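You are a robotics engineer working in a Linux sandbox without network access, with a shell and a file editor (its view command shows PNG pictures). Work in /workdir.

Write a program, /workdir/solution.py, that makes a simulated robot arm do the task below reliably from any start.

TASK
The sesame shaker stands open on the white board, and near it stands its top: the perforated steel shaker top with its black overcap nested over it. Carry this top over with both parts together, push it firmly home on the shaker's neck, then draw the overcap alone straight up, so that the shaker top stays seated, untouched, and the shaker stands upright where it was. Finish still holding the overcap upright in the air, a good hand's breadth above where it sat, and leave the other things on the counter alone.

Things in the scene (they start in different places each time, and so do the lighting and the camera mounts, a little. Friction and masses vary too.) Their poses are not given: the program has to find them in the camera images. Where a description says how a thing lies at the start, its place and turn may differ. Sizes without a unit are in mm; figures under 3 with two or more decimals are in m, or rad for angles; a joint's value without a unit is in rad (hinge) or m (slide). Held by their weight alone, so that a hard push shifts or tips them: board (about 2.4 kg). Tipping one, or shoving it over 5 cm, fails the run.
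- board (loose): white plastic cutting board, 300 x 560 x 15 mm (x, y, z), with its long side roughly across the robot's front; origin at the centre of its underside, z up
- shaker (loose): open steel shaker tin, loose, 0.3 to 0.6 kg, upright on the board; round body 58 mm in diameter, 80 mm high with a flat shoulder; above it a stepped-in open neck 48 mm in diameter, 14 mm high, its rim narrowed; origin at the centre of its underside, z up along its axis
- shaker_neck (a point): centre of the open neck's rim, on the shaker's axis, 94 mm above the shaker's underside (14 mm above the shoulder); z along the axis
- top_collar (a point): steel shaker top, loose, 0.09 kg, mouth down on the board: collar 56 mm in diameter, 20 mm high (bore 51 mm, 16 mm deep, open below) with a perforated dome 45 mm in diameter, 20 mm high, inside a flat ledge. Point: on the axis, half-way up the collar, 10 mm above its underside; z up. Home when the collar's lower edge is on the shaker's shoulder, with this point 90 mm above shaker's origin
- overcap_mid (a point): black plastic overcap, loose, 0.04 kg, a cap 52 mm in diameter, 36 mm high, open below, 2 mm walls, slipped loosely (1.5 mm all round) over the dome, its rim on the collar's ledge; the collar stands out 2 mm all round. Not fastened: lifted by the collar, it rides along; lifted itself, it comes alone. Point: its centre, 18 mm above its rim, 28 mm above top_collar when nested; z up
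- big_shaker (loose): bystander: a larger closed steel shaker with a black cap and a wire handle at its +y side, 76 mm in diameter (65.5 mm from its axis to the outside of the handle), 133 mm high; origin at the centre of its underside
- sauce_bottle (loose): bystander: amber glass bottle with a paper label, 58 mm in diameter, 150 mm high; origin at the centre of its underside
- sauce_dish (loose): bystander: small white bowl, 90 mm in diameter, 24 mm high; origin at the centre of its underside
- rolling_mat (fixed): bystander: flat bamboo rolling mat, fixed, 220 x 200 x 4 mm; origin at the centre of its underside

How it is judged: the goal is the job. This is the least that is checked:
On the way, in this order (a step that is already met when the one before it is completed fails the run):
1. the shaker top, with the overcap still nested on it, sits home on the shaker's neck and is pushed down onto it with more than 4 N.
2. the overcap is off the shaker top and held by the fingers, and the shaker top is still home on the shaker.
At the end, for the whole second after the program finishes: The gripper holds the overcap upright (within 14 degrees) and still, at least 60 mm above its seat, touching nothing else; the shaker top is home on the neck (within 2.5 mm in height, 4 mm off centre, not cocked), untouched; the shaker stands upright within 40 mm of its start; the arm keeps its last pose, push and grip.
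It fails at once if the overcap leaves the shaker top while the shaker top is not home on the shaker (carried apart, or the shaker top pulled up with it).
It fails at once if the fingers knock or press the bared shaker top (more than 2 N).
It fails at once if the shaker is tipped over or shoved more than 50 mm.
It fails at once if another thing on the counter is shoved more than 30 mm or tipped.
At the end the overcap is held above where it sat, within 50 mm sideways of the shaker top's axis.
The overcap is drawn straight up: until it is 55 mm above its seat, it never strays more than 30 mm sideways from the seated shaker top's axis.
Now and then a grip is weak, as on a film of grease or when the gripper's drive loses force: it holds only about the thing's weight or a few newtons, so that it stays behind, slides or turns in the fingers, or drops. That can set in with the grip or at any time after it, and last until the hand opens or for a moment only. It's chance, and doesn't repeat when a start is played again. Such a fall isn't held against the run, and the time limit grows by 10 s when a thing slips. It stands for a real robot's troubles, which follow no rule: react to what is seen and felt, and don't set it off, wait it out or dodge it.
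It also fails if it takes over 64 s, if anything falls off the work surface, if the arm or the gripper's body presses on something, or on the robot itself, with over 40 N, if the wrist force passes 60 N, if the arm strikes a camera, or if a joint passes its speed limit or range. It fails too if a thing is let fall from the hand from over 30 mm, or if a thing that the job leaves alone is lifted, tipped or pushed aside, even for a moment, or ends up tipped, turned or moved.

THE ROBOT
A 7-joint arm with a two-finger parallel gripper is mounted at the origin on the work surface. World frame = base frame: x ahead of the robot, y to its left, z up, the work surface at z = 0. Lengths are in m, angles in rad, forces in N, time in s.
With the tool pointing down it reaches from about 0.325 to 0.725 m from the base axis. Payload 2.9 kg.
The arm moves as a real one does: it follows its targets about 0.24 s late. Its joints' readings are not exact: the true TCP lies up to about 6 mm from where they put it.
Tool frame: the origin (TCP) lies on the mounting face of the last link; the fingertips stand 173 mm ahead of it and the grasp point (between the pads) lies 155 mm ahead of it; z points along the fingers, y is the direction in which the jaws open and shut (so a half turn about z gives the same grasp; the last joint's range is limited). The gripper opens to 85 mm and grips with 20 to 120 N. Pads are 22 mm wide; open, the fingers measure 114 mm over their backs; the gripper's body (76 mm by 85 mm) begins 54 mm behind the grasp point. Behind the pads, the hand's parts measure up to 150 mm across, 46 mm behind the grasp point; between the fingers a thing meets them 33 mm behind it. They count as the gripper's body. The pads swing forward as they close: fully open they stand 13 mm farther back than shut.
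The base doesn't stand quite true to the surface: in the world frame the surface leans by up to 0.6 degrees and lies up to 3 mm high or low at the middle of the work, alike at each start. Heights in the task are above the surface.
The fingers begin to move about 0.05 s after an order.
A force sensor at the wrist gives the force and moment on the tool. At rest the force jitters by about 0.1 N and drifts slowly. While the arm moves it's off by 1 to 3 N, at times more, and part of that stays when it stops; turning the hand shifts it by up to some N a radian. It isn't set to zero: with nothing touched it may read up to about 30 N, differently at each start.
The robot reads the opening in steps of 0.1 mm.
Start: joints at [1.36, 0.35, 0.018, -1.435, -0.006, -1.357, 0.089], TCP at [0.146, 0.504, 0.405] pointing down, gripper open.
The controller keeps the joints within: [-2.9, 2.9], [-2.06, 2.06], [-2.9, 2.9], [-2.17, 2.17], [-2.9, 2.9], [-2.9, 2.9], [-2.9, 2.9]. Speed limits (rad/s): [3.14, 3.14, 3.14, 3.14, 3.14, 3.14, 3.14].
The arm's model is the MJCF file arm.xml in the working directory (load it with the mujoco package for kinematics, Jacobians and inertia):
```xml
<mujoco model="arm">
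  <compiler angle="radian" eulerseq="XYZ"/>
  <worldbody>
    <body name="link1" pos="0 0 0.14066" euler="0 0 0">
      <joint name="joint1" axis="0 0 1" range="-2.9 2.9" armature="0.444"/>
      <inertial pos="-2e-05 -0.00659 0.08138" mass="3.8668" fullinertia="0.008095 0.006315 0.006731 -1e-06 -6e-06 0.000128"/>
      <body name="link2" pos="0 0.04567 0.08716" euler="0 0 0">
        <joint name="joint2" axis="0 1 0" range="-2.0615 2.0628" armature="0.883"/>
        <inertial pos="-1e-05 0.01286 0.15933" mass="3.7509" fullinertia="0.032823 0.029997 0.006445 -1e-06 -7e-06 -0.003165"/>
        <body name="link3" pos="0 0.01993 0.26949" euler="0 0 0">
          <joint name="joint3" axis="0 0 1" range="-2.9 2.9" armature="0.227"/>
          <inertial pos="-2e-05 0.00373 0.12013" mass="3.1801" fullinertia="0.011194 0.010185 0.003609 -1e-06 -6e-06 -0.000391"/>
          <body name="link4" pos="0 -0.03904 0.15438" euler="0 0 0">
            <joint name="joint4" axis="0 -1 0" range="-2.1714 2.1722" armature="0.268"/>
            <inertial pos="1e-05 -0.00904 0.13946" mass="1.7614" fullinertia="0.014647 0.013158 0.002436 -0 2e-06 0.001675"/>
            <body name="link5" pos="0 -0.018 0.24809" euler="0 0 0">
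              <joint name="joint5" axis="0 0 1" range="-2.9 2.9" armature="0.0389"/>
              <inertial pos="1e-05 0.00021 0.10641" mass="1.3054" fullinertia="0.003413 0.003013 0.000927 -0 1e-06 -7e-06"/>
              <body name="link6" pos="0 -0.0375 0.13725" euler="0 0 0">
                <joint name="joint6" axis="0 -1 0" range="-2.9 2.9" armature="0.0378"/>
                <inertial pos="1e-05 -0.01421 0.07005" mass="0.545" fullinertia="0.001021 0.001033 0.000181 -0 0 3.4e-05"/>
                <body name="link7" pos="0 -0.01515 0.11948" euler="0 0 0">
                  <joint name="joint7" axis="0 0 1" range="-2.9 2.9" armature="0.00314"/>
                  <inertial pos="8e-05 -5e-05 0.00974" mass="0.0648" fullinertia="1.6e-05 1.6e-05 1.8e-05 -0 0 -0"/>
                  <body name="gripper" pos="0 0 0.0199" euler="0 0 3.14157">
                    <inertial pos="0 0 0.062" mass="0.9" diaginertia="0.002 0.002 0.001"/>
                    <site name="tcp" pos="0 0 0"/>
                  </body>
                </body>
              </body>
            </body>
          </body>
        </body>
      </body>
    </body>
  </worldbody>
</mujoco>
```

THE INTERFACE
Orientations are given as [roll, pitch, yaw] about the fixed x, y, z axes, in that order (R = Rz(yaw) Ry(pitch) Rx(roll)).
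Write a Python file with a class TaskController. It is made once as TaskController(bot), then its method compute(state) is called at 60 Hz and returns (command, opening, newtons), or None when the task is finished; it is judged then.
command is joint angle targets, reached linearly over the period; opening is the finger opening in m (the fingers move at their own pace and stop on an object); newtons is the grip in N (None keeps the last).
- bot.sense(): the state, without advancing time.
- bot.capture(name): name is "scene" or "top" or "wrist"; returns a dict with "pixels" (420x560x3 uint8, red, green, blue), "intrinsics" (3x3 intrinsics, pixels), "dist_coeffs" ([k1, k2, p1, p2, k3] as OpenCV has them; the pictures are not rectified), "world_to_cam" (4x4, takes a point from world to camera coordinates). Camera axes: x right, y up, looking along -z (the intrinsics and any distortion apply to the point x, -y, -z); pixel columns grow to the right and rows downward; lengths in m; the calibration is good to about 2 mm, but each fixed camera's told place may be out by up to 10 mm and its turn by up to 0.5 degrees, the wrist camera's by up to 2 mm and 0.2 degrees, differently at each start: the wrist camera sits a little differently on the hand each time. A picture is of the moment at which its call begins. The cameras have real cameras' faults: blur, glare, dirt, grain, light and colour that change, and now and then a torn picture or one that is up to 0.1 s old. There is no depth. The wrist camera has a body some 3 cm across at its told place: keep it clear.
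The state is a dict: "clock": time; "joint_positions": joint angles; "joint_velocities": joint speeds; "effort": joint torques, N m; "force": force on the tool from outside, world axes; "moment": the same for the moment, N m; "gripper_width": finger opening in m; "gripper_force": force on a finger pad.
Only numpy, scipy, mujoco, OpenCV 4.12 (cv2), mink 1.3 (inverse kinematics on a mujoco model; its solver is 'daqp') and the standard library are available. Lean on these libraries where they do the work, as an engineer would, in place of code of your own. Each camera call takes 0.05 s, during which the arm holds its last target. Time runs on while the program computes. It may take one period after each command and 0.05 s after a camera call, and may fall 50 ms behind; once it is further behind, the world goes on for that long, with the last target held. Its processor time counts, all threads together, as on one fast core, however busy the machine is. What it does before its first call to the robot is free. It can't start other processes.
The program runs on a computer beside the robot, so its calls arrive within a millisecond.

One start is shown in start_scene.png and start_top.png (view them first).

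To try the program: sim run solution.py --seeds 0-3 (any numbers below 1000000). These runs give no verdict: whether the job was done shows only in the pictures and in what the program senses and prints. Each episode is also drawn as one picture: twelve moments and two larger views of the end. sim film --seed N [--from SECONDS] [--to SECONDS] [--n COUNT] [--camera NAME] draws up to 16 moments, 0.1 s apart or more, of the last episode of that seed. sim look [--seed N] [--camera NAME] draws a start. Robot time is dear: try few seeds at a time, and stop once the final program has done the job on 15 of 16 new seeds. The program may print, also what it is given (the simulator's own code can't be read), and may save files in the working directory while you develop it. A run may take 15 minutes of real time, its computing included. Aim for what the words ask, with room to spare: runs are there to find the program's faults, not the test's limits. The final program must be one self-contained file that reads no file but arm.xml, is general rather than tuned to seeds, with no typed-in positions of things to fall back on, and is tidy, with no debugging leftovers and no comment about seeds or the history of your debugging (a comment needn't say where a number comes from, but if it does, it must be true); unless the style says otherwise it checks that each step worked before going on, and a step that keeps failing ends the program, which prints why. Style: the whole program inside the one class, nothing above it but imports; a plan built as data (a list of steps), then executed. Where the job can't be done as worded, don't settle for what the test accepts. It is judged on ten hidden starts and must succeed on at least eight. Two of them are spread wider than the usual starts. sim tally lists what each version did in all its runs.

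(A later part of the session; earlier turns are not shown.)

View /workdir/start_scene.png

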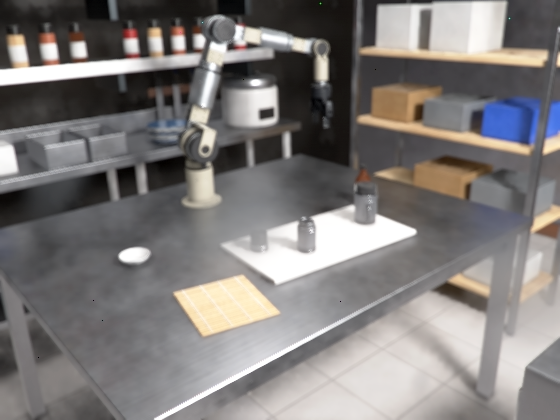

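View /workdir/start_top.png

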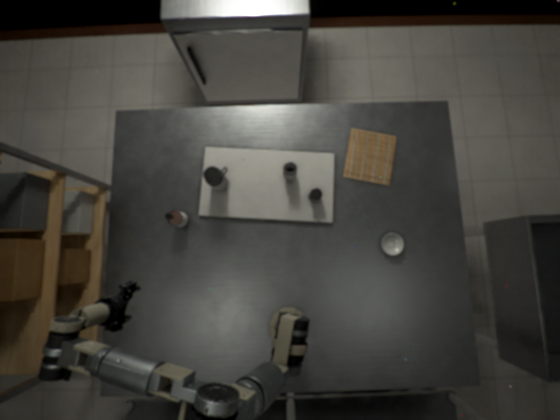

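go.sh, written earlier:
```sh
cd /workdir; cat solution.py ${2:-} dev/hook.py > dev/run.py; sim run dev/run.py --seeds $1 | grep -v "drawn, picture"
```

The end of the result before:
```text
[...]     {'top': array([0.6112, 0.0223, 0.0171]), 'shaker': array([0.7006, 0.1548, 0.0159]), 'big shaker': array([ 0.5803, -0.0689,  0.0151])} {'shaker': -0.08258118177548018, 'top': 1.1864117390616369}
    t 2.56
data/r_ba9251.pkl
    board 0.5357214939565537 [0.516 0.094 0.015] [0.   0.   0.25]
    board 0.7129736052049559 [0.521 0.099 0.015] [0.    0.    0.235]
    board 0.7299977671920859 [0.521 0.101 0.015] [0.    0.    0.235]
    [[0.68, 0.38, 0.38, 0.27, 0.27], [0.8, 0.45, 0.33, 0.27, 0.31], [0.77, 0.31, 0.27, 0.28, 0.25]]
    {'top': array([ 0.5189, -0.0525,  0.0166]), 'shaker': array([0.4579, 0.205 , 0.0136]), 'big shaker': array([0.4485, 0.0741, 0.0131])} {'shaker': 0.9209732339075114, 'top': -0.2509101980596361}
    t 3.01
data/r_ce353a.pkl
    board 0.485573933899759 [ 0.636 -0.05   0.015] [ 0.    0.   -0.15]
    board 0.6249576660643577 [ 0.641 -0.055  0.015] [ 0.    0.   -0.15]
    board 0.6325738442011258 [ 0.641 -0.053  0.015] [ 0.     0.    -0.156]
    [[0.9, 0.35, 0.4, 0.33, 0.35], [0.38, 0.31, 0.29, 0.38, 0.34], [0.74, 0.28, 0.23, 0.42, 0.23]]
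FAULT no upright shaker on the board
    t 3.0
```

```bash
cd /workdir; cat > dev/t7.py <<'E'
from off import *
from scipy.spatial.transform import Rotation
sh,log=load('ce353a'); V=[view(c) for c in sh[1:4]]
C.board=np.array([.641,-.053,.015]); C.board_turn=Rotation.from_euler('z',-.156)
xs, ys = (np.arange(-half + 0.015, half - 0.01, 0.006) for half in C.BOARD_HALF)
pl = C.board + C.board_turn.apply(C.grid(xs, ys, [0.0]))
for n in ('top','shaker','big shaker'): print(n,C.search(V,n,pl,5,.04))
p=min(C.search(V,'shaker',pl,5,.04),key=lambda r:r[0][1])[0]
for v in V: print(C.fit([v],'shaker',p))
sheet([pic(v,[('shaker',p)],box=(x,160,100,90),sc=6) for v,x in zip(V,(460,390,310))],3)
E
python dev/t7.py
```

View /workdir/m.png

```text
top [(array([0.6225, 0.1108, 0.0176]), 0.9028776978417267), (array([ 0.513 , -0.2597,  0.0101]), 0.3527397260273973), (array([ 0.6327, -0.1285,  0.0144]), 0.3962962962962963), (array([ 0.5051, -0.2859,  0.028 ]), 0.32967032967032966), (array([ 0.6269, -0.0873,  0.0209]), 0.3522727272727273)]
shaker [(array([0.6204, 0.1144, 0.0101]), 0.3829113924050633), (array([ 0.6278, -0.0976,  0.0153]), 0.3125), (array([ 0.5167, -0.2551,  0.0142]), 0.2922077922077922), (array([ 0.6444, -0.1427,  0.0223]), 0.38028169014084506), (array([ 0.4843, -0.224 ,  0.0228]), 0.3424242424242424)]
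big shaker [(array([ 0.6347, -0.1178,  0.0162]), 0.7389937106918238), (array([0.6127, 0.1213, 0.0143]), 0.28353658536585363), (array([ 0.6296, -0.1517,  0.0175]), 0.2323943661971831), (array([ 0.5061, -0.266 ,  0.0121]), 0.4166666666666667), (array([ 0.6355, -0.0741,  0.0127]), 0.22569444444444445)]
(array([ 0.5189, -0.2575,  0.0176]), 0.5411764705882353)
(array([ 0.517 , -0.254 ,  0.0142]), 0.41818181818181815)
(array([ 0.5126, -0.2611,  0.0025]), 0.42452830188679247)
```

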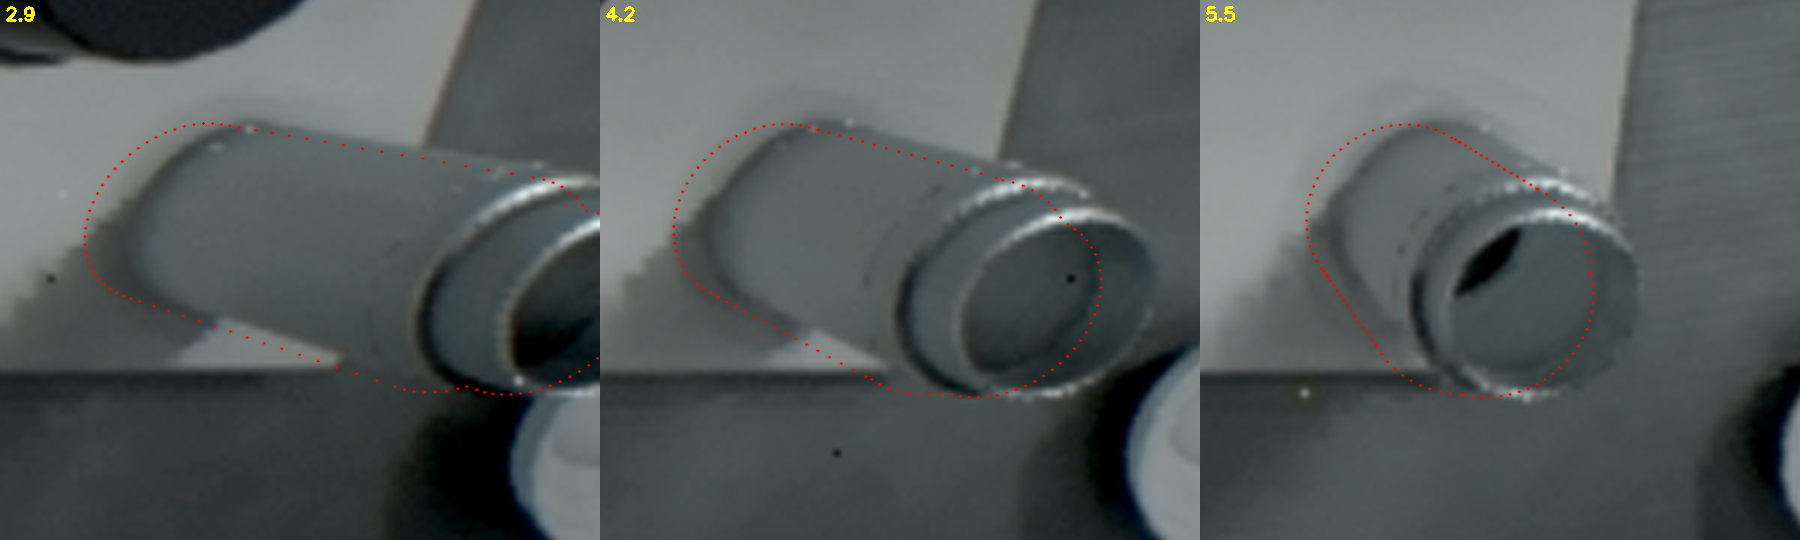

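```bash
cd /workdir; PYTHONPATH=dev python - <<'E'
from ed import edit
edit((('        smooth = cv2.GaussianBlur(grey','                "light"'),'''        view = {"soft": self.gradient(grey, 2.0), "sharp": self.gradient(grey, 0.8),
'''),
('''    def mask_hand''','''    @staticmethod
    def gradient(grey, blur):
        """The picture's gradient, in units of a faint edge's."""
        smooth = cv2.GaussianBlur(np.log(grey + 15), (0, 0), blur)
        return np.dstack([cv2.Sobel(smooth, -1, 1, 0), cv2.Sobel(smooth, -1, 0, 1)]) * (blur / 8 / 0.02)

    def mask_hand'''),
(('    def edge_match','    def against_board'),'''    def edge_match(self, view, points, tangents, scale, brightening):
        """1 where the picture has an edge along the outline, 0 on average elsewhere.
        `brightening` is the sign that the edge must have outwards, or 0 for either."""
        pixels, normals = self.project_edges(view, points, tangents)
        gradient = self.sample(view[scale], pixels)
        size = np.hypot(gradient[..., 0], gradient[..., 1]) + 1e-6
        cosine = np.einsum("...i,...i", gradient, normals) / size
        match = np.where(brightening, brightening * cosine * cosine * cosine, 2 * cosine * cosine - 1)
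        return match * size / (size + 1) * self.sample(view["free"], pixels)

'''),
(('        scores = np.array([-sum','        heading, centre'),'''        scores = np.zeros((len(headings), len(centres)))
        for (row, turn), view in itertools.product(zip(scores, turns), views):
            row += self.edge_match(view, centres[:, None] + turn.apply(points), turn.apply(tangents), "soft", -1).mean(1)
'''),
("their tangents, and which of them lie on its silhouette.","their tangents, which of them are in sight, and which lie on its silhouette."),
("radii, angle, z, tx, ty, tz, outer =","radii, angle, z, tx, ty, tz, seen ="),
(('        for radius, low, high in self.SHAPES[name]:\n            t =','    def fit('),'''        outer = seen.copy()
        for radius, low, high in self.SHAPES[name]:
            t = np.clip(nearest_axis, (low - z) / dz, (high - z) / dz)
            crosses = np.hypot(x + t * dx, y + t * dy) < radius - 2e-4
            seen &= ~crosses | (t < 1e-4)
            outer &= ~crosses
        return np.stack([x, y, z], -1), np.stack([tx, ty, tz], -1), seen, outer

    def score(self, views, name, places, scale):
        """How well the thing's outline matches the pictures at each of `places`."""
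        scores = np.zeros(len(places))
        for view in views:
            sharp = scale == "sharp"  # then the places are close together and share one outline
            eyes = view["eye"] - (places.mean(0, keepdims=True) if sharp else places)
            points, tangents, seen, outer = self.outline(name, eyes, 40 if sharp else 16)
            points = points + places[:, None]
            weights = outer + self.INNER * sharp * (seen & ~outer)
            match = self.edge_match(view, points, tangents, scale, outer & self.against_board(view, points))
            scores += (match * weights).sum(1) / weights.sum(1)
        return scores / len(views)

    def search(self, views, name, places):
        """The thing's five likeliest places among `places`, each with its score."""
        scores, found = self.score(views, name, places, "soft"), []
        for _ in range(5):
            place = places[scores.argmax()]
            scores[np.linalg.norm(places - place, axis=1) < 0.04] = -np.inf
            found.append(self.locate(views, name, place))
        return found

    def locate(self, views, name, place):
        """The thing's best place within about 2 cm of `place`, and its score."""
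        for reach, step, heights in ((0.018, 0.003, [0.0]), (0.0045, 0.0015, np.arange(-0.006, 0.007, 0.003))):
            around = np.arange(-reach, reach + step / 2, step)
            places = place + self.grid(around, around, heights)
            scores = self.score(views, name, places, "sharp")
            place = places[scores.argmax()]
        return place, scores.max()

'''),
("    def silhouette(","    def outline("),
("points, tangents, outer = (a[0] for a in self.silhouette(","points, tangents, _, outer = (a[0] for a in self.outline("),
("self.search(views, name, places, 5, 0.04)","self.search(views, name, places)"),
("    SEEN = 0.45","    INNER = 0.6\n    SEEN = 0.45"),
)
s=open('/workdir/dev/off.py').read()
s=s.replace("P,T,V=C.silhouette(n,(v['eye']-p)[None],64); S=V","P,T,V,S=C.outline(n,(v['eye']-p)[None],64)")
open('/workdir/dev/off.py','w').write(s)
E
sed -i 's/^def nop/import os; C.INNER=float(os.environ.get("IN",.6))\ndef nop/' dev/t6.py; for i in 0 0.6 1; do IN=$i OMP_NUM_THREADS=1 python dev/t6.py "" | grep -v -e data; done
```

```text
    [[0.78, 0.5, 0.4, 0.26, 0.27], [0.49, 0.55, 0.32, 0.27, 0.28], [0.74, 0.21, 0.27, 0.21, 0.2]]
    {'top': array([0.4849, 0.1736, 0.012 ]), 'shaker': array([ 0.5118, -0.0405,  0.021 ]), 'big shaker': array([0.3525, 0.2798, 0.012 ])} {'shaker': -0.12902691866953822, 'top': -0.4562952714889859}
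    t 2.79
    [[0.68, 0.48, 0.25, 0.24, 0.26], [0.67, 0.4, 0.27, 0.26, 0.22], [0.56, 0.26, 0.27, 0.16, 0.22]]
    {'top': array([0.5446, 0.2673, 0.009 ]), 'shaker': array([0.5198, 0.0852, 0.015 ]), 'big shaker': array([ 0.4913, -0.0564,  0.015 ])} {'shaker': 0.5624313837112589, 'top': 0.5562192245868747}
    t 2.78
    [[0.83, 0.36, 0.28, 0.26, 0.22], [0.55, 0.39, 0.25, 0.25, 0.2], [0.49, 0.27, 0.24, 0.2, 0.19]]
    {'top': array([0.5448, 0.2558, 0.015 ]), 'shaker': array([0.6482, 0.1827, 0.015 ]), 'big shaker': array([ 0.7049, -0.0989,  0.015 ])} {'shaker': 0.2747233638974486, 'top': -0.16101793026735572}
    t 2.99
    [[0.69, 0.44, 0.31, 0.25, 0.27], [0.69, 0.47, 0.25, 0.24, 0.23], [0.53, 0.24, 0.2, 0.14, 0.17]]
    {'top': array([0.6086, 0.0231, 0.015 ]), 'shaker': array([0.7007, 0.1547, 0.015 ]), 'big shaker': array([ 0.5802, -0.0678,  0.015 ])} {'shaker': -0.0827403513095599, 'top': 1.2379572413064888}
    t 3.04
    [[0.73, 0.34, 0.24, 0.39, 0.25], [0.66, 0.48, 0.28, 0.24, 0.27], [0.7, 0.33, 0.29, 0.11, 0.15]]
    {'top': array([ 0.5168, -0.0521,  0.015 ]), 'shaker': array([0.4568, 0.2048, 0.012 ]), 'big shaker': array([0.4482, 0.0737, 0.012 ])} {'shaker': 0.9215257651827327, 'top': -0.3004579321410923}
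    t 2.93
    [[0.86, 0.31, 0.26, 0.24, 0.32], [0.52, 0.35, 0.3, 0.37, 0.22], [0.77, 0.34, 0.29, 0.3, 0.22]]
    {'top': array([0.6221, 0.1134, 0.012 ]), 'shaker': array([ 0.5157, -0.2666,  0.012 ]), 'big shaker': array([ 0.6334, -0.1178,  0.015 ])} {'shaker': -0.9771108314572006, 'top': -0.9696576750116104}
    t 2.77
    [[0.73, 0.47, 0.34, 0.25, 0.31], [0.45, 0.53, 0.32, 0.19, 0.21], [0.68, 0.2, 0.23, 0.16, 0.18]]
    {'top': array([0.4849, 0.1736, 0.012 ]), 'shaker': array([ 0.5133, -0.042 ,  0.021 ]), 'big shaker': array([0.3525, 0.2798, 0.012 ])} {'shaker': -0.18170029814784294, 'top': -0.4562952714889859}
    t 2.99
    [[0.64, 0.46, 0.22, 0.22, 0.22], [0.59, 0.4, 0.26, 0.18, 0.15], [0.55, 0.27, 0.2, 0.14, 0.16]]
    {'top': array([0.5446, 0.2673, 0.012 ]), 'shaker': array([0.5198, 0.0837, 0.015 ]), 'big shaker': array([ 0.4913, -0.0549,  0.018 ])} {'shaker': 0.6096197195003257, 'top': 0.6062192245868745}
    t 2.93
    [[0.76, 0.35, 0.28, 0.25, 0.2], [0.55, 0.39, 0.22, 0.23, 0.17], [0.46, 0.22, 0.21, 0.19, 0.15]]
    {'top': array([0.5433, 0.2573, 0.015 ]), 'shaker': array([0.6512, 0.1842, 0.012 ]), 'big shaker': array([ 0.7049, -0.0989,  0.015 ])} {'shaker': 0.22565419984219204, 'top': -0.15769846893224165}
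    t 2.91
    [[0.6, 0.46, 0.26, 0.26, 0.22], [0.67, 0.36, 0.23, 0.22, 0.17], [0.51, 0.21, 0.23, 0.12, 0.14]]
    {'top': array([0.6086, 0.0216, 0.015 ]), 'shaker': array([0.6992, 0.1547, 0.015 ]), 'big shaker': array([ 0.5802, -0.0693,  0.015 ])} {'shaker': -0.08228885722633553, 'top': 1.2354959892322295}
    t 4.44
    [[0.69, 0.36, 0.25, 0.39, 0.26], [0.58, 0.41, 0.23, 0.19, 0.26], [0.65, 0.31, 0.22, 0.06, 0.13]]
    {'top': array([ 0.5168, -0.0536,  0.015 ]), 'shaker': array([0.4568, 0.2048, 0.012 ]), 'big shaker': array([0.4482, 0.0737, 0.012 ])} {'shaker': 0.9215257651827327, 'top': -0.25333018642857885}
    t 3.07
    [[0.82, 0.33, 0.28, 0.18, 0.33], [0.43, 0.3, 0.3, 0.4, 0.13], [0.72, 0.28, 0.23, 0.28, 0.18]]
    {'top': array([0.6221, 0.1134, 0.015 ]), 'shaker': array([ 0.5187, -0.2636,  0.021 ]), 'big shaker': array([ 0.6334, -0.1178,  0.015 ])} {'shaker': -0.9701629498479338, 'top': -0.9696576750116104}
    t 2.73
    [[0.72, 0.47, 0.33, 0.25, 0.33], [0.44, 0.55, 0.32, 0.19, 0.18], [0.66, 0.2, 0.22, 0.16, 0.16]]
    {'top': array([0.4849, 0.1751, 0.015 ]), 'shaker': array([ 0.5133, -0.0435,  0.021 ]), 'big shaker': array([0.3525, 0.2798, 0.015 ])} {'shaker': -0.18460226869505003, 'top': -0.45355581674566764}
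    t 3.54
    [[0.63, 0.45, 0.21, 0.22, 0.21], [0.59, 0.41, 0.27, 0.16, 0.13], [0.55, 0.29, 0.19, 0.13, 0.15]]
    {'top': array([0.5446, 0.2673, 0.012 ]), 'shaker': array([0.5183, 0.0852, 0.018 ]), 'big shaker': array([ 0.4913, -0.0549,  0.018 ])} {'shaker': 0.6128932325511973, 'top': 0.6062192245868745}
    t 3.49
    [[0.74, 0.35, 0.29, 0.25, 0.19], [0.57, 0.39, 0.24, 0.24, 0.19], [0.45, 0.21, 0.2, 0.19, 0.15]]
    {'top': array([0.5433, 0.2573, 0.015 ]), 'shaker': array([0.6512, 0.1842, 0.015 ]), 'big shaker': array([ 0.7049, -0.0989,  0.015 ])} {'shaker': 0.22565419984219204, 'top': -0.15769846893224165}
    t 3.6
    [[0.58, 0.48, 0.25, 0.27, 0.2], [0.66, 0.33, 0.23, 0.22, 0.17], [0.5, 0.2, 0.25, 0.11, 0.14]]
    {'top': array([0.6086, 0.0201, 0.015 ]), 'shaker': array([0.6992, 0.1547, 0.015 ]), 'big shaker': array([ 0.5802, -0.0693,  0.015 ])} {'shaker': -0.08228885722633553, 'top': 1.233034306850419}
    t 3.69
    [[0.68, 0.38, 0.25, 0.39, 0.26], [0.55, 0.4, 0.23, 0.21, 0.27], [0.63, 0.31, 0.2, 0.07, 0.13]]
    {'top': array([ 0.5168, -0.0521,  0.018 ]), 'shaker': array([0.4568, 0.2048, 0.012 ]), 'big shaker': array([0.4482, 0.0737, 0.012 ])} {'shaker': 0.9215257651827327, 'top': -0.3004579321410923}
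    t 4.57
    [[0.82, 0.35, 0.32, 0.17, 0.34], [0.37, 0.31, 0.32, 0.43, 0.11], [0.71, 0.27, 0.21, 0.27, 0.17]]
    {'top': array([0.6221, 0.1134, 0.015 ]), 'shaker': array([ 0.5187, -0.2636,  0.021 ]), 'big shaker': array([ 0.6334, -0.1178,  0.018 ])} {'shaker': -0.9701629498479338, 'top': -0.9696576750116104}
    t 3.6
```

```bash
cd /workdir; PYTHONPATH=dev python - <<'E'
from ed import edit
edit(("    INNER = 0.6\n",""),
("their tangents, which of them are in sight, and which lie on its silhouette.","their tangents, and which of them lie on its silhouette."),
("tz, seen =","tz, outer ="),
("        outer = seen.copy()\n",""),
(('            crosses = np.hypot','        return np.stack([x'),'''            outer &= np.hypot(x + t * dx, y + t * dy) > radius - 2e-4
'''),
("-1), seen, outer","-1), outer"),
(('    def score(','    def search('),'''    def score(self, views, name, places, scale):
        """How well the thing's silhouette matches the pictures at each of `places`."""
        scores = np.zeros(len(places))
        for view in views:
            if scale == "sharp":  # used on places so close together that one silhouette serves
                points, tangents, outer = self.silhouette(name, view["eye"] - places.mean(0, keepdims=True), 40)
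            else:
                points, tangents, outer = self.silhouette(name, view["eye"] - places, 16)
            used = outer.any(0)
            points, tangents, outer = points[:, used] + places[:, None], tangents[:, used], outer[:, used]
            match = self.edge_match(view, points, tangents, scale, self.against_board(view, points))
            scores += (match * outer).sum(1) / outer.sum(1)
        return scores / len(views)

'''),
("    def outline(","    def silhouette("),
("points, tangents, _, outer = (a[0] for a in self.outline(","points, tangents, outer = (a[0] for a in self.silhouette("),
(('        around = np.arange(-0.018, 0.019','        self.note("measured"'),'''        views = self.looks()
        self.places[name], support = self.fit(views, name, self.locate(views, name, place)[0])
'''),
("for name, (place, support) in zip(names, max(","for name, (place, score) in zip(names, max("),
("support > 0.35, f\"no upright","score > 0.33, f\"no upright"),
)
s=open('/workdir/dev/off.py').read()
s=s.replace("P,T,V,S=C.outline(n,(v['eye']-p)[None],64)","P,T,V=C.silhouette(n,(v['eye']-p)[None],64); S=V")
open('/workdir/dev/off.py','w').write(s)
E
sed -i 's/def note(s, \*a): print/def note(s, *a):\n        if a[0] not in ("==","board"): print/' dev/hook.py
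bash dev/go.sh 10,12,14,15 || true
```

```text
seed 10: ran (27.58 s, 1.38 s of it while the program computed)
  peaks (forces smoothed over 0.04 s; joint_speed as a share of its limit): {'wrist_N': 15.81, 'joint_speed': 0.36}
  printed:
    5.24 [[0.83, 0.33, 0.29, 0.25, 0.22], [0.54, 0.39, 0.27, 0.25, 0.23], [0.48, 0.24, 0.24, 0.19, 0.21]]
    5.24 {'top': array([0.5444, 0.256 , 0.015 ]), 'shaker': array([0.6489, 0.1838, 0.012 ]), 'big shaker': array([ 0.7039, -0.0981,  0.015 ])} {'shaker': 0.22609715880317033, 'top': -0.16034278490273313}
    8.97 measured shaker 0.7971698113207547 [0.6513 0.1832 0.0142] [ 0.0025 -0.0007  0.0022]
    12.12 measured top 0.9787234042553191 [0.5458 0.2567 0.0141] [ 0.0014  0.0006 -0.0009]
    14.28 gripped top 0.421875 [-0.0006 -0.0021  0.1796] [0.0005 0.0029 0.    ] 0.054079999999999996 52.59480865672231
    15.17 slide [(-0.1, 0.71), (0.3, 0.62), (18.0, 0.35), (24.9, 0.5)]
    20.88 pushed 0.0003939656062879604 [ 0.0002 -0.0003  0.0004] [-0.6388 10.5923 19.8211]
    22.77 seated 0.703125 [0.0012 0.0018 0.0001] [0.0021 0.0014 0.0805]
    23.42 gripped overcap 0.2073170731707317 [-0.0007  0.0019  0.1785] [ 0.0002 -0.001  -0.    ] 0.051376 36.49684761185199
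    26.08 slide [(0.3, 0.77), (0.3, 0.77), (14.7, 0.22), (22.7, 0.21)]
    26.23 result 0.8773584905660378 [0.001  0.0015 0.0009]
    Done: the top is home and the overcap is held above it.
    saved dc48f0
seed 12: ran (29.02 s, 1.46 s of it while the program computed)
  peaks (forces smoothed over 0.04 s; joint_speed as a share of its limit): {'wrist_N': 14.41, 'joint_speed': 0.42}
  printed:
    5.35 [[0.85, 0.37, 0.31, 0.3, 0.31], [0.53, 0.28, 0.42, 0.3, 0.31], [0.67, 0.3, 0.27, 0.22, 0.11]]
    5.35 {'top': array([0.6216, 0.1136, 0.012 ]), 'shaker': array([ 0.5187, -0.2589,  0.021 ]), 'big shaker': array([ 0.6348, -0.1165,  0.015 ])} {'shaker': -0.8629055109090475, 'top': -0.8692474333898454}
    8.43 measured shaker 0.8857142857142857 [ 0.5188 -0.2663  0.022 ] [ 0.0001 -0.0074  0.001 ]
    12.04 measured top 0.9361702127659575 [0.6224 0.1092 0.0174] [ 0.0008 -0.0044  0.0054]
    14.18 gripped top 0.9032258064516129 [-0.0001 -0.0007  0.1796] [ 0.0004  0.0003 -0.    ] 0.053975999999999996 50.48345189541578
    15.06 slide [(0.0, 0.77), (0.1, 0.78), (21.6, 0.28), (23.1, 0.39)]
    22.32 pushed -0.0008585589507990599 [ 0.     -0.0001 -0.0009] [ 1.7618 10.7057 11.9999]
    24.19 seated 0.7864583333333334 [-0.0003  0.0012 -0.0005] [-0.0001  0.001   0.0786]
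    24.84 gripped overcap 0.5116279069767442 [-0.     -0.0003  0.1784] [-0. -0. -0.] 0.05148 36.51222702115774
    27.52 slide [(-0.9, 0.38), (5.7, 0.27), (10.7, 0.28), (21.9, 0.19)]
    27.68 result 0.8301886792452831 [ 0.001  -0.0003  0.0016]
    Done: the top is home and the overcap is held above it.
    saved 1aafd5
seed 14: ran (27.41 s, 1.04 s of it while the program computed)
  peaks (forces smoothed over 0.04 s; joint_speed as a share of its limit): {'wrist_N': 14.15, 'joint_speed': 0.44}
  printed:
    5.04 [[0.86, 0.42, 0.29, 0.3, 0.23], [0.62, 0.43, 0.32, 0.25, 0.2], [0.58, 0.24, 0.22, 0.22, 0.18]]
    5.04 {'top': array([0.6577, 0.2424, 0.015 ]), 'shaker': array([ 0.7192, -0.0119,  0.015 ]), 'big shaker': array([ 0.5969, -0.1279,  0.012 ])} {'shaker': -0.06651267582277891, 'top': -0.5968632983092521}
    8.66 measured shaker 0.7547169811320755 [ 0.7205 -0.0139  0.0157] [ 0.0013 -0.0021  0.0007]
    11.91 measured top 0.9468085106382979 [0.6573 0.2412 0.0154] [-0.0004 -0.0012  0.0004]
    14.04 gripped top 0.8166666666666667 [-0.0008 -0.0001  0.1797] [0.0006 0.0009 0.    ] 0.053975999999999996 52.18647359870374
    14.93 slide [(-0.2, 0.48), (1.1, 0.53), (15.7, 0.18), (26.3, 0.37)]
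    20.73 pushed 0.001718352833080028 [ 0.0001 -0.      0.0017] [ 1.2085  4.1876 11.2204]
    22.66 seated 0.8072916666666666 [ 0.0002 -0.0002  0.0003] [ 0.0009 -0.0005  0.0821]
    23.31 gripped overcap 0.7142857142857143 [-0.0002  0.0009  0.1786] [-0.     -0.0006 -0.    ] 0.051584 36.55155533517245
    25.91 slide [(-0.6, 0.57), (4.6, 0.24), (13.8, 0.25), (24.7, 0.27)]
    26.06 result 0.8113207547169812 [0.0009 0.0004 0.0018]
    Done: the top is home and the overcap is held above it.
    saved 3fee52
seed 15: ran (36.44 s, 1.84 s of it while the program computed)
  peaks (forces smoothed over 0.04 s; joint_speed as a share of its limit): {'wrist_N': 19.36, 'joint_speed': 0.46}
  printed:
    5.47 [[0.76, 0.34, 0.26, 0.4, 0.29], [0.63, 0.43, 0.31, 0.28, 0.27], [0.73, 0.32, 0.26, 0.17, 0.2]]
    5.47 {'top': array([ 0.4823, -0.1749,  0.018 ]), 'shaker': array([ 0.4392, -0.0157,  0.015 ]), 'big shaker': array([0.4837, 0.1941, 0.015 ])} {'shaker': -0.6856835384525163, 'top': -0.7977894256121153}
    9.01 measured shaker 0.8679245283018868 [ 0.4419 -0.0163  0.0192] [ 0.0028 -0.0006  0.0042]
    11.99 measured top 0.9787234042553191 [ 0.4859 -0.1783  0.0206] [ 0.0035 -0.0034  0.0026]
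    14.19 gripped top 0.890625 [ 0.     -0.0026  0.1796] [ 0.0016  0.0015 -0.    ] 0.053975999999999996 50.356154618784785
    15.07 slide [(0.2, 0.59), (0.2, 0.61), (17.8, 0.32), (25.8, 0.4)]
    20.34 pushed 6.143906504102459e-05 [0.0005 0.0001 0.0001] [-4.6718 -3.2112 21.7192]
    22.12 seated 0.7552083333333334 [ 0.0007 -0.     -0.0001] [0.0016 0.0001 0.0799]
    22.77 gripped overcap 0.6222222222222222 [-0.0005 -0.0034  0.1784] [0.0009 0.0011 0.    ] 0.051584 36.60265916667413
    25.46 slide [(0.3, 0.87), (0.3, 0.86), (12.9, 0.39), (21.1, 0.46)]
    28.9 s, draw overcap: the grip on the overcap is weak
    30.12 measured overcap 0.7790697674418605 [ 0.4422 -0.0164  0.1181] [-0.0006 -0.0002 -0.0013]
    32.26 gripped overcap 0.8666666666666667 [-0.0005 -0.0028  0.1795] [0.0007 0.0008 0.    ] 0.051584 36.630377051769756
    34.94 slide [(0.2, 1.0), (0.2, 1.0), (12.7, 0.45), (22.8, 0.41)]
    35.09 result 0.839622641509434 [ 0.0005 -0.0001  0.0022]
    Done: the top is home and the overcap is held above it.
    saved 347e65
4 run
```

```bash
cd /workdir; python dev/t3.py 347e65 18.4 29 9; ls -t pics | head -4
```

```text
18.41 cmd 53.0 w 53.9 F 50.2 [440.3 -18.2 295.1] [-0.7 -4.4  1.5] [ 0.09 -0.11 -0.13]
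18.56 cmd 53.0 w 53.9 F 50.2 [440.3 -18.2 293.4] [-1.1 -3.9  1.6] [ 0.09 -0.11 -0.12]
18.71 cmd 53.0 w 53.9 F 50.2 [440.3 -18.2 291.8] [-0.7 -4.   1.8] [ 0.08 -0.11 -0.12]
18.86 cmd 53.0 w 53.9 F 50.2 [440.3 -18.2 290.1] [-1.2 -3.9  1.9] [ 0.09 -0.11 -0.12]
19.01 cmd 53.0 w 53.9 F 50.2 [440.3 -18.2 288.5] [-1.  -4.2  1.8] [ 0.09 -0.12 -0.12]
19.16 cmd 53.0 w 53.9 F 50.2 [440.3 -18.2 286.8] [-1.  -4.   2.1] [ 0.08 -0.12 -0.12]
19.31 cmd 53.0 w 53.9 F 50.2 [440.3 -18.2 285.2] [-1.1 -3.8  1.7] [ 0.08 -0.12 -0.12]
19.46 cmd 53.0 w 53.9 F 50.2 [440.3 -18.2 283.5] [-0.9 -3.8  1.7] [ 0.09 -0.12 -0.12]
19.61 cmd 53.0 w 53.9 F 50.2 [440.3 -18.2 281.8] [-0.9 -3.7  1.6] [ 0.09 -0.12 -0.12]
19.76 cmd 53.0 w 53.9 F 50.2 [440.3 -18.1 280.2] [-1.2 -3.7  2. ] [ 0.09 -0.11 -0.12]
19.91 cmd 53.0 w 53.9 F 50.8 [440.4 -18.1 279. ] [-2.  -3.5  8.4] [ 0.06  0.16 -0.13]
20.06 cmd 53.0 w 54.0 F 51.7 [440.7 -18.2 278.9] [-3.8 -3.5 17.7] [-0.01  0.57 -0.11]
20.21 cmd 53.0 w 54.0 F 52.1 [440.7 -18.2 278.9] [-4.6 -3.4 21.2] [ 0.01  0.77 -0.12]
20.36 cmd 53.0 w 54.0 F 52.2 [440.7 -18.2 278.9] [-4.6 -3.1 21.9] [ 0.02  0.78 -0.12]
20.51 cmd 53.0 w 54.0 F 52.2 [440.7 -18.2 278.9] [-4.7 -3.2 22. ] [ 0.03  0.78 -0.11]
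20.66 cmd 53.0 w 54.0 F 52.2 [440.7 -18.2 278.9] [-4.6 -3.3 22.1] [ 0.03  0.77 -0.12]
20.81 cmd 85.0 w 54.0 F 52.2 [440.7 -18.2 278.9] [-4.7 -3.1 22.1] [ 0.02  0.77 -0.12]
20.96 cmd 85.0 w 69.3 F 0.0 [440.5 -18.1 278. ] [-0.5 -3.7  3.7] [ 0.09 -0.14 -0.12]
21.11 cmd 85.0 w 85.0 F 0.0 [440.4 -18.2 278. ] [-1.  -4.4  3.1] [ 0.07 -0.11 -0.12]
21.26 cmd 85.0 w 85.0 F 0.0 [440.  -18.1 277.8] [-1.2 -3.8  2.6] [ 0.1  -0.1  -0.12]
21.41 cmd 85.0 w 85.0 F 0.0 [438.4 -18.3 279.3] [-0.8 -3.8  1.9] [ 0.09 -0.1  -0.12]
21.56 cmd 85.0 w 85.0 F 0.0 [439.2 -18.2 289.2] [-0.3 -3.3  3.3] [ 0.09 -0.12 -0.12]
21.71 cmd 85.0 w 85.0 F 0.0 [440.  -18.2 294.5] [-0.9 -4.3  3. ] [ 0.09 -0.11 -0.12]
21.86 cmd 85.0 w 85.0 F 0.0 [440.3 -18.1 296.3] [-0.7 -3.7  2.6] [ 0.09 -0.11 -0.11]
22.01 cmd 85.0 w 85.0 F 0.0 [440.5 -18.2 296.9] [-0.9 -4.   2.8] [ 0.08 -0.11 -0.11]
22.26 cmd 50.0 w 85.0 F 0.0 [440.6 -18.1 297.2] [-1.  -4.   2.9] [ 0.09 -0.12 -0.12]
22.41 cmd 50.0 w 68.1 F 0.0 [440.7 -18.2 297.3] [-0.9 -4.   3. ] [ 0.08 -0.11 -0.12]
22.56 cmd 50.0 w 51.6 F 36.5 [441.2 -18.1 297.7] [-0.  -4.6  3.2] [ 0.07 -0.14 -0.11]
22.71 cmd 50.0 w 51.6 F 36.6 [441.3 -18.1 297.7] [-1.1 -4.   4.3] [ 0.03 -0.07 -0.12]
22.96 cmd 50.0 w 51.6 F 36.6 [441.3 -18.1 297.7] [-1.  -4.   4.2] [ 0.06 -0.09 -0.12]
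23.11 cmd 50.0 w 51.6 F 36.6 [441.3 -18.1 297.7] [-1.  -3.9  3.9] [ 0.05 -0.1  -0.12]
23.26 cmd 50.0 w 52.5 F 5.2 [440.7 -18.1 298.3] [-1.2 -3.5  2. ] [ 0.09 -0.1  -0.12]
23.41 cmd 50.0 w 52.6 F 4.9 [440.8 -18.1 302.2] [-0.8 -3.4  2.1] [ 0.09 -0.11 -0.12]
23.56 cmd 50.0 w 52.6 F 4.9 [440.8 -18.1 309.6] [-1.  -3.7  2.3] [ 0.08 -0.11 -0.12]
23.71 cmd 50.0 w 52.6 F 4.9 [440.8 -18.1 320.6] [-1.2 -4.1  3.1] [ 0.08 -0.11 -0.11]
23.86 cmd 50.0 w 52.6 F 4.9 [440.9 -18.1 334.6] [-1.5 -4.2  1.9] [ 0.09 -0.11 -0.12]
24.01 cmd 50.0 w 52.6 F 4.9 [440.9 -18.1 350.3] [-1.1 -3.   2.7] [ 0.09 -0.11 -0.12]
24.16 cmd 50.0 w 52.6 F 4.9 [440.9 -18.1 366.2] [-0.2 -4.9  2.4] [ 0.08 -0.11 -0.12]
24.31 cmd 50.0 w 52.6 F 4.9 [440.9 -18.1 380.7] [-1.1 -3.9  2.4] [ 0.08 -0.12 -0.12]
24.46 cmd 50.0 w 52.6 F 4.9 [440.8 -18.1 392.3] [-0.8 -3.4  2.1] [ 0.08 -0.12 -0.12]
24.61 cmd 50.0 w 52.6 F 4.9 [440.8 -18.1 400.4] [-0.6 -4.3  2.5] [ 0.09 -0.1  -0.12]
24.76 cmd 50.0 w 52.6 F 4.9 [440.7 -18.2 404.7] [-0.7 -3.7  2.2] [ 0.09 -0.11 -0.11]
24.91 cmd 50.0 w 52.6 F 4.9 [440.7 -18.2 406.5] [-0.9 -4.2  2.4] [ 0.08 -0.1  -0.12]
25.06 cmd 50.0 w 52.6 F 4.9 [440.7 -18.3 407. ] [-0.8 -3.9  2.6] [ 0.08 -0.11 -0.12]
25.21 cmd 50.0 w 52.6 F 4.9 [440.7 -18.2 407.2] [-0.8 -3.9  2.5] [ 0.09 -0.11 -0.12]
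25.36 cmd 50.0 w 52.6 F 4.9 [440.7 -18.3 407.3] [-0.9 -3.9  2.4] [ 0.08 -0.11 -0.12]
25.61 cmd 50.0 w 52.6 F 4.9 [440.7 -18.3 407.3] [-0.9 -3.9  2.5] [ 0.09 -0.11 -0.12]
25.76 cmd 50.0 w 52.6 F 4.9 [440.7 -18.3 407.3] [-0.8 -3.9  2.5] [ 0.08 -0.1  -0.12]
25.91 cmd 50.0 w 52.6 F 4.9 [441.1 -18.3 407.1] [-0.8 -3.7  3.1] [ 0.08 -0.13 -0.12]
26.06 cmd 50.0 w 52.6 F 4.9 [440.8 -18.3 397. ] [-1.5 -3.9  3.6] [ 0.09 -0.11 -0.11]
26.21 cmd 50.0 w 52.6 F 4.9 [440.9 -18.3 377.9] [-1.  -4.9  2.7] [ 0.08 -0.12 -0.12]
26.36 cmd 50.0 w 52.6 F 4.9 [441.  -18.2 358.7] [-0.4 -3.8  2.3] [ 0.08 -0.12 -0.12]
26.51 cmd 50.0 w 52.6 F 4.9 [440.9 -18.3 343.6] [-0.7 -4.3  2.5] [ 0.08 -0.12 -0.11]
26.66 cmd 50.0 w 52.6 F 4.9 [440.8 -18.2 336.2] [-1.2 -3.8  2.7] [ 0.08 -0.12 -0.12]
26.81 cmd 50.0 w 52.6 F 4.9 [440.8 -18.3 333.5] [-0.6 -4.   2.7] [ 0.08 -0.11 -0.12]
26.96 cmd 50.0 w 52.6 F 4.9 [440.8 -18.2 331.8] [-0.5 -3.8  2.6] [ 0.09 -0.12 -0.12]
27.11 cmd 50.0 w 52.6 F 4.9 [440.8 -18.3 329.5] [-1.1 -3.9  3.2] [ 0.09 -0.12 -0.12]
27.26 cmd 50.0 w 52.6 F 4.9 [440.8 -18.2 326. ] [-0.8 -3.5  3.2] [ 0.08 -0.12 -0.12]
27.41 cmd 50.0 w 52.6 F 4.9 [440.8 -18.2 321.5] [-1.  -3.7  2.9] [ 0.08 -0.12 -0.12]
27.56 cmd 50.0 w 52.6 F 4.9 [440.8 -18.2 316.3] [-1.  -3.5  2.4] [ 0.09 -0.13 -0.11]
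27.71 cmd 50.0 w 52.6 F 4.9 [440.7 -18.3 311. ] [-1.6 -3.9  2.6] [ 0.09 -0.11 -0.11]
27.86 cmd 50.0 w 52.6 F 4.9 [440.7 -18.3 306.2] [-1.  -4.   2.5] [ 0.09 -0.12 -0.12]
28.01 cmd 50.0 w 52.6 F 4.9 [440.7 -18.3 302.5] [-1.3 -3.7  2.6] [ 0.08 -0.12 -0.12]
28.16 cmd 50.0 w 52.6 F 4.9 [440.7 -18.3 300.1] [-1.1 -3.9  2.6] [ 0.08 -0.12 -0.12]
28.31 cmd 50.0 w 52.6 F 4.9 [440.7 -18.3 298.9] [-1.1 -4.   2.6] [ 0.08 -0.11 -0.12]
28.46 cmd 50.0 w 52.6 F 4.9 [440.7 -18.3 298.5] [-0.8 -4.1  2.6] [ 0.09 -0.12 -0.12]
28.61 cmd 85.0 w 58.4 F 0.0 [440.7 -18.3 298.4] [-1.  -3.9  3.2] [ 0.09 -0.12 -0.12]
28.76 cmd 85.0 w 79.2 F 0.0 [440.7 -18.3 298.4] [-1.  -4.   3.2] [ 0.09 -0.12 -0.12]
28.91 cmd 85.0 w 85.0 F 0.0 [440.7 -18.3 298.4] [-1.1 -3.9  3.1] [ 0.08 -0.12 -0.12]
film_17_15.png
film_17_14.png
film_17_12.png
film_17_10.png
```

```bash
cd /workdir; python - <<'E'
import pickle,numpy as np
np.set_printoptions(precision=2,suppress=True)
sh,log=pickle.load(open('data/r_7ef1b5.pkl','rb'))
L=[l for l in log if 19.3<l[0]['clock']<25.3]
F0=np.mean([l[0]['force'] for l in L[:8]],0);M0=np.mean([l[0]['moment'] for l in L[:8]],0)
print('ahead',np.cos(L[0][1][3]),np.sin(L[0][1][3]))
for l in L[::10]:
    F=l[0]['force']-F0;M=l[0]['moment']-M0; m=M-np.cross([0,0,-.1796],F)
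    print('%.2f'%l[0]['clock'],l[2]*1e3,F,np.array([-m[1],m[0]])/F[2]*1e3 if F[2]>3 else '')
E
```

```text
ahead 0.7143910136583757 0.6997467253257843
19.32 [647.32 179.73 300.42] [-0.08  0.04 -0.05] 
19.58 [647.7  179.75 299.55] [ 0.08 -0.06 -0.01] 
19.75 [647.93 179.78 299.25] [-0.04 -0.01 -0.27] 
19.92 [648.41 179.93 298.6 ] [-0.2  -0.38 -0.08] 
20.08 [648.13 179.83 296.34] [-0.21 -0.29 -0.52] 
20.25 [647.83 179.72 294.02] [-0.02 -0.03  0.08] 
20.42 [647.69 179.68 291.99] [-0.03 -0.16 -0.12] 
20.58 [647.64 179.66 290.07] [-0.13 -0.22  0.26] 
20.75 [647.7  179.59 288.55] [ 0.04 -0.11  1.45] 
20.92 [647.97 179.47 287.79] [-0.54 -0.3   5.82] [31.01  9.12]
21.08 [648.06 179.47 287.26] [-0.88 -0.5   9.54] [21.45  7.75]
21.25 [648.13 179.47 287.09] [-1.24 -0.63 10.3 ] [25.44 10.75]
21.42 [648.15 179.48 287.01] [-1.24 -0.53 10.89] [25.11  8.96]
21.58 [648.15 179.48 286.99] [-1.03 -0.43 11.01] [20.74  7.04]
21.75 [647.99 179.44 287.22] [-0.32 -0.27  8.61] [20.46  4.48]
21.92 [648.34 179.71 288.61] [ 0.11 -0.45  0.87] 
22.08 [649.07 179.97 290.05] [-0.16 -0.25 -0.24] 
22.25 [649.51 180.13 291.24] [ 0.05 -0.2  -0.1 ] 
22.42 [649.63 180.32 291.68] [ 0.12 -0.19 -0.22] 
22.58 [649.52 180.93 291.85] [ 0.08 -0.23 -0.43] 
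22.75 [649.47 181.2  291.92] [ 0.08 -0.11 -0.28] 
22.92 [649.45 181.26 291.93] [-0.05 -0.22 -0.33] 
23.08 [649.5  181.33 291.37] [-0.12 -0.15  0.13] 
23.25 [650.25 181.77 290.41] [ 0.03 -0.42 -0.05] 
23.42 [649.98 181.7  287.89] [-0.03 -0.03 -0.08] 
23.58 [649.65 181.61 285.44] [ 0.14 -0.03  0.03] 
23.75 [649.63 181.46 284.61] [ 0.   -0.15  5.32] [  9.45 -10.38]
23.92 [649.42 181.49 281.27] [ 0.74  0.06 -0.24] 
24.08 [649.41 181.57 280.07] [ 0.57 -0.13  0.06] 
24.25 [649.4  181.59 278.56] [ 0.61 -0.16  0.18] 
24.42 [649.4  181.59 276.84] [ 0.64 -0.15  0.2 ] 
24.58 [649.4  181.58 275.04] [ 0.74 -0.    0.07] 
24.75 [649.39 181.58 274.62] [-0.27  0.03  6.89] [ 10.73 -15.76]
24.92 [649.39 181.53 274.52] [-0.95  0.18 10.77] [ 13.55 -17.56]
25.08 [649.4  181.51 274.49] [-1.46 -0.04 12.33] [ 13.07 -17.23]
25.25 [649.41 181.5  274.48] [-1.64 -0.03 13.02] [ 13.28 -16.43]
```

```bash
cd /workdir; PYTHONPATH=dev python - <<'E'
from ed import edit
edit(("""        self.recent.append((self.tool()[0], np.array(state["force"])))""","""        self.recent.append((self.tool()[0], np.r_[state["force"], state["moment"]]))"""),
("# TCP and force over","# TCP and wrist wrench over"),
(('    def force(self','    def track'),'''    def wrench(self, periods=8):
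        return np.mean([wrench for _, wrench in self.recent][-periods:], axis=0)

'''),
("""        zero = self.force()
        for _ in self.move""","""        zero = self.wrench()
        for _ in self.move"""),
("self.force(3)[2] - zero[2]","self.wrench(3)[2] - zero[2]"),
(('    def push_home','        pushed = abs'),'''    def push_home(self):
        """Lower the top over the neck and push; if it lands on the rim, move towards the contact."""
        self.expect_top_on_shaker()
        home = self.home()[2]
        for tries_left in reversed(range(self.TRIES)):
            zero = self.wrench()
            yield from self.holding(self.press(zero, home - 0.006))
            tcp, axes = self.tool()
            height = tcp[2] - home
            self.note("pushed", height, tcp - self.home(), self.wrench() - zero)
            if height < 0.65 * self.NECK or not tries_left:
                break
            force, moment = np.split(self.wrench() - zero, 2)
            towards = np.cross(self.UP, moment - np.cross(axes @ self.held, force))
            spot = tcp + self.UP * 0.005 + 0.0025 * towards / np.linalg.norm(towards)
            yield from self.holding(self.rise(spot[2]), self.move(spot), self.settle(0.0004))
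'''),
("def press(self, floor):","def press(self, zero, floor):"),
('''        zero = self.force()
        heights''','''        heights'''),
("self.force(3) - zero, self.tool()","(self.wrench(3) - zero)[:3], self.tool()"),
(('        views = self.looks()\n        place, support = self.fit(views, name, self.places[name], axes','    def release(self'),'''        self.held = axes.T @ (self.places[name] - tcp) * (1, 0, 1)  # the pads centre it along y
        views = self.looks()
        self.correct_held(views, name)
        place = tcp + axes @ self.held + self.UP * self.COLLAR * (name == "top")
        self.overcap_held = axes.T @ (self.fit(views, "overcap", place, np.eye(3)[:2])[0] - tcp)

    def correct_held(self, views, name):
        """Note where the camera sees the centred thing along y, so that its mounting error cancels."""
        tcp, axes = self.tool()
        place, support = self.fit(views, name, tcp + axes @ self.held, axes.T[1:2])
        seen = axes.T @ (place - tcp)
        self.note("held", name, round(support, 2), seen)
        if support > 0.6 and abs(seen[1]) < 0.004:
            self.held = seen

'''),
('''        yield from self.holding(self.move(np.r_[start, height], speed=0.14))
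''','''        yield from self.holding(self.move(np.r_[start, height], speed=0.14))
        self.correct_held([self.look()], "top")
        goal = self.home()
'''),
)
E
cat > dev/inj.py <<'E'


_Plain = TaskController
class TaskController(_Plain):
    EVENTS = __EVENTS__
    def __init__(s, bot):
        super().__init__(bot); s.step = None; s.t0 = 0; s.until = -1; s.ev = list(s.EVENTS)
        def wrap(n, f):
            def g():
                s.step, s.t0 = n, s.state['clock']
                yield from f()
            return g
        s.plan = [(n, wrap(n, f), r) for n, f, r in s.plan]
    def compute(s, st):
        r = super().compute(st)
        if r is None: return r
        t = st['clock']
        if s.ev and s.step == s.ev[0][0] and t - s.t0 > s.ev[0][1]:
            e = s.ev.pop(0); s.until = t + e[2]; print('%.2f INJECT' % t, e, s.tool()[0])
        return (r[0], r[1] + 0.004, r[2]) if t < s.until else r
E
sed 's/__EVENTS__/[("carry top",1.9,.2),("draw overcap",1.9,.2)]/' dev/inj.py > dev/i1.py; bash dev/go.sh 20-22 dev/i1.py
```

```text
seed 20: ran (34.33 s, 2.2 s of it while the program computed)
  peaks (forces smoothed over 0.04 s; joint_speed as a share of its limit): {'wrist_N': 30.91, 'joint_speed': 0.34}
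  printed:
    5.12 [[0.79, 0.47, 0.3, 0.38, 0.25], [0.59, 0.44, 0.31, 0.24, 0.24], [0.55, 0.28, 0.23, 0.24, 0.19]]
    5.12 {'top': array([0.4438, 0.2125, 0.015 ]), 'shaker': array([0.4494, 0.0003, 0.015 ]), 'big shaker': array([ 0.4327, -0.1536,  0.018 ])} {'shaker': 0.4506297992080209, 'top': 0.44650176949062886}
    8.92 measured shaker 0.7452830188679245 [ 0.4501 -0.0002  0.0172] [ 0.0007 -0.0004  0.0022]
    12.08 measured top 0.9414893617021277 [0.4449 0.2134 0.0159] [0.0011 0.0009 0.0009]
    14.22 held top 0.88 [-0.0002 -0.0004  0.1795]
    15.10 slide [(0.4, 0.83), (0.4, 0.83), (10.6, 0.16), (27.7, 0.29)]
    15.92 held top 0.93 [-0.0002 -0.0004  0.1795]
    17.00 INJECT ('carry top', 1.9, 0.2) [0.4515 0.0251 0.3089]
    17.6 s, carry top: the top fell over the shaker
    18.72 measured top 0.6861702127659575 [0.4502 0.001  0.098 ] [0.     0.0012 0.0007]
    20.85 held top 0.47 [-0.0002  0.0011  0.1796]
    21.77 pushed 0.0005345641793971234 [-0.      0.0016  0.0005] [-5.5312  0.2918 17.3317  0.2263  1.1188 -0.0103]
    23.58 seated 0.7395833333333334 [-0.0002  0.0015  0.0004] [0.0002 0.0026 0.081 ]
    24.23 held overcap 0.64 [-0.0011 -0.0012  0.1784]
    26.15 INJECT ('draw overcap', 1.9, 0.2) [0.4503 0.0016 0.4018]
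    26.8 s, draw overcap: it slipped out of the fingers
    28.10 measured overcap 0.7674418604651163 [ 0.4504 -0.0006  0.1189] [-0.0003 -0.0015  0.001 ]
    30.15 held overcap 0.56 [-0.0013 -0.0006  0.1783]
    32.83 slide [(-0.7, 0.4), (8.2, 0.19), (12.8, 0.25), (22.0, 0.24)]
    32.98 result 0.7264150943396226 [0.0008 0.0023 0.0067]
    Done: the top is home and the overcap is held above it.
    saved f1b07f
seed 21: ran (40.23 s, 2.4 s of it while the program computed)
  peaks (forces smoothed over 0.04 s; joint_speed as a share of its limit): {'wrist_N': 29.31, 'joint_speed': 0.62}
  printed:
    5.52 [[0.76, 0.43, 0.38, 0.28, 0.25], [0.62, 0.47, 0.27, 0.28, 0.25], [0.67, 0.27, 0.23, 0.21, 0.24]]
    5.52 {'top': array([0.5212, 0.0443, 0.015 ]), 'shaker': array([0.5407, 0.1397, 0.015 ]), 'big shaker': array([ 0.4844, -0.0746,  0.015 ])} {'shaker': 0.9028450047460599, 'top': 1.9347508271705738}
    10.03 measured shaker 0.7075471698113207 [0.5393 0.1413 0.0148] [-0.0014  0.0015 -0.0002]
    13.17 measured top 0.7872340425531915 [0.5208 0.0454 0.0176] [-0.0003  0.0012  0.0026]
    15.27 held top 0.52 [ 0.0001 -0.0009  0.1796]
    16.15 slide [(-0.4, 0.72), (4.1, 0.17), (19.0, 0.19), (27.4, 0.22)]
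    16.95 held top 1.0 [ 0.0001 -0.0007  0.1796]
    18.05 INJECT ('carry top', 1.9, 0.2) [0.5361 0.1346 0.3087]
    18.7 s, carry top: the top fell over the shaker
    19.77 measured top 0.7446808510638298 [0.537  0.1429 0.0952] [-0.0023  0.0017  0.0004]
    21.95 held top 0.41 [-0.0004  0.0005  0.1797]
    22.95 pushed 0.00013610127010654782 [-0.002   0.0012  0.0001] [-5.3264 -0.7708 16.8426 -0.0254  1.1499 -0.0079]
    24.83 seated 0.7857142857142857 [-0.0018  0.0004  0.0031] [-0.004   0.0011  0.0813]
    25.48 held overcap 0.33 [-0.0006  0.0023  0.1784]
    26.9 s, draw overcap: it slipped out of the fingers
    28.03 measured overcap 0.7965116279069767 [0.536  0.142  0.1159] [-0.0012  0.0001  0.0028]
    30.15 held overcap 0.78 [-0.001  -0.      0.1782]
    32.07 INJECT ('draw overcap', 1.9, 0.2) [0.5369 0.1423 0.3998]
    32.7 s, draw overcap: it slipped out of the fingers
    34.05 measured overcap 0.7848837209302325 [0.5351 0.1434 0.1163] [-0.0021  0.0015  0.0033]
    36.05 held overcap 0.83 [-0.0004 -0.0003  0.1783]
    38.73 slide [(0.2, 1.0), (0.2, 0.98), (12.7, 0.25), (22.4, 0.23)]
    38.88 result 0.7264150943396226 [-0.0019  0.0026  0.0057]
    Done: the top is home and the overcap is held above it.
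    saved 275707
seed 22: stopped at 74.00 s: out of time (74.0 s, 3.38 s of it while the program computed)
  peaks (forces smoothed over 0.04 s; joint_speed as a share of its limit): {'wrist_N': 17.91, 'joint_speed': 0.69}
  printed:
    5.21 [[0.87, 0.36, 0.33, 0.3, 0.45], [0.69, 0.5, 0.31, 0.26, 0.25], [0.68, 0.29, 0.27, 0.26, 0.17]]
    5.21 {'top': array([ 0.5609, -0.065 ,  0.015 ]), 'shaker': array([ 0.4975, -0.0003,  0.015 ]), 'big shaker': array([0.64  , 0.2328, 0.009 ])} {'shaker': 2.249457719033878, 'top': -0.46533456526225275}
    10.32 measured shaker 0.38461538461538464 [ 0.489  -0.0001  0.0108] [-0.0085  0.0002 -0.0042]
    10.3 s, measure shaker: the shaker is not where it was expected
    16.25 [[0.86, 0.32, 0.36, 0.29, 0.38], [0.69, 0.47, 0.31, 0.24, 0.24], [0.7, 0.3, 0.27, 0.3, 0.22]]
    16.25 {'top': array([ 0.561, -0.066,  0.015]), 'shaker': array([0.496 , 0.0007, 0.015 ]), 'big shaker': array([0.64  , 0.2323, 0.012 ])} {'shaker': 2.301472205274172, 'top': -0.4170807183033244}
    20.81 measured shaker 0.6367924528301887 [ 0.4977 -0.0014  0.0124] [ 0.0017 -0.0021 -0.0026]
    25.64 measured top 0.898936170212766 [ 0.5623 -0.0656  0.0166] [0.0013 0.0004 0.0016]
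    27.76 held top 0.55 [-0.0001 -0.0001  0.1796]
    28.64 slide [(0.2, 0.82), (-0.0, 0.86), (22.5, 0.23), (23.2, 0.29)]
    29.43 held top 0.9 [-0.0001  0.0001  0.1796]
    30.56 INJECT ('carry top', 1.9, 0.2) [ 0.5521 -0.0536  0.3046]
    31.2 s, carry top: it slipped out of the fingers
    35.73 [[0.81, 0.37, 0.33, 0.3, 0.53], [0.66, 0.49, 0.3, 0.25, 0.25], [0.7, 0.28, 0.24, 0.29, 0.21]]
    35.73 {'top': array([ 0.5724, -0.0101,  0.018 ]), 'shaker': array([0.497 , 0.0003, 0.015 ]), 'big shaker': array([0.6409, 0.2325, 0.009 ])} {'shaker': 2.400606750140117, 'top': -0.06768781074322476}
    40.36 measured shaker 0.46634615384615385 [ 0.4891 -0.0002  0.01  ] [-0.0079 -0.0005 -0.005 ]
    44.89 measured top 0.8670212765957447 [ 0.5721 -0.0124  0.0174] [-0.0003 -0.0022 -0.0006]
    47.06 held top 0.8 [-0.0002 -0.0005  0.1792]
    47.94 slide [(3.0, 0.59), (3.0, 0.59), (20.2, 0.29), (29.2, 0.38)]
    48.71 held top 0.38 [-0.0002  0.0008  0.1792]
    53.24 pushed 0.021307774809654956 [0.     0.0002 0.0213] [-2.9772  0.7733 14.4363  0.0918  0.3144 -0.0074]
    55.77 pushed 0.01752677318708451 [ 0.003  -0.0004  0.0175] [-1.0066  0.8965 12.4784  0.1127 -0.0536 -0.0036]
    58.74 pushed 0.00821984645484436 [ 0.0058 -0.0009  0.0082] [-1.9942  0.4202 17.3417 -0.2367  0.6902 -0.0172]
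    59.6 s, push home: the push ended 8 mm from home
    60.76 measured top 0.6836734693877551 [0.4944 0.     0.0964] [0.0052 0.0002 0.0064]
    62.91 held top 0.6 [-0.0002 -0.0012  0.1794]
    63.79 slide [(-1.0, 0.77), (-0.9, 0.77), (7.3, 0.54), (32.4, 0.43)]
    64.14 held top 0.28 [-0.0002 -0.0003  0.1794]
    67.89 pushed 0.006312392387361254 [ 0.0001 -0.      0.0063] [-2.887   0.7362 18.8212  0.0739  0.6008 -0.0081]
    68.7 s, push home: the push ended 6 mm from home
    69.94 measured top 0.673469387755102 [ 0.4905 -0.0023  0.0926] [ 0.0014 -0.0021  0.0026]
    72.4 s, grip collar: no firm grip on the top
    73.71 measured top 0.7287234042553191 [ 0.4899 -0.0018  0.094 ] [-0.0006  0.0004  0.0014]
3 run
```

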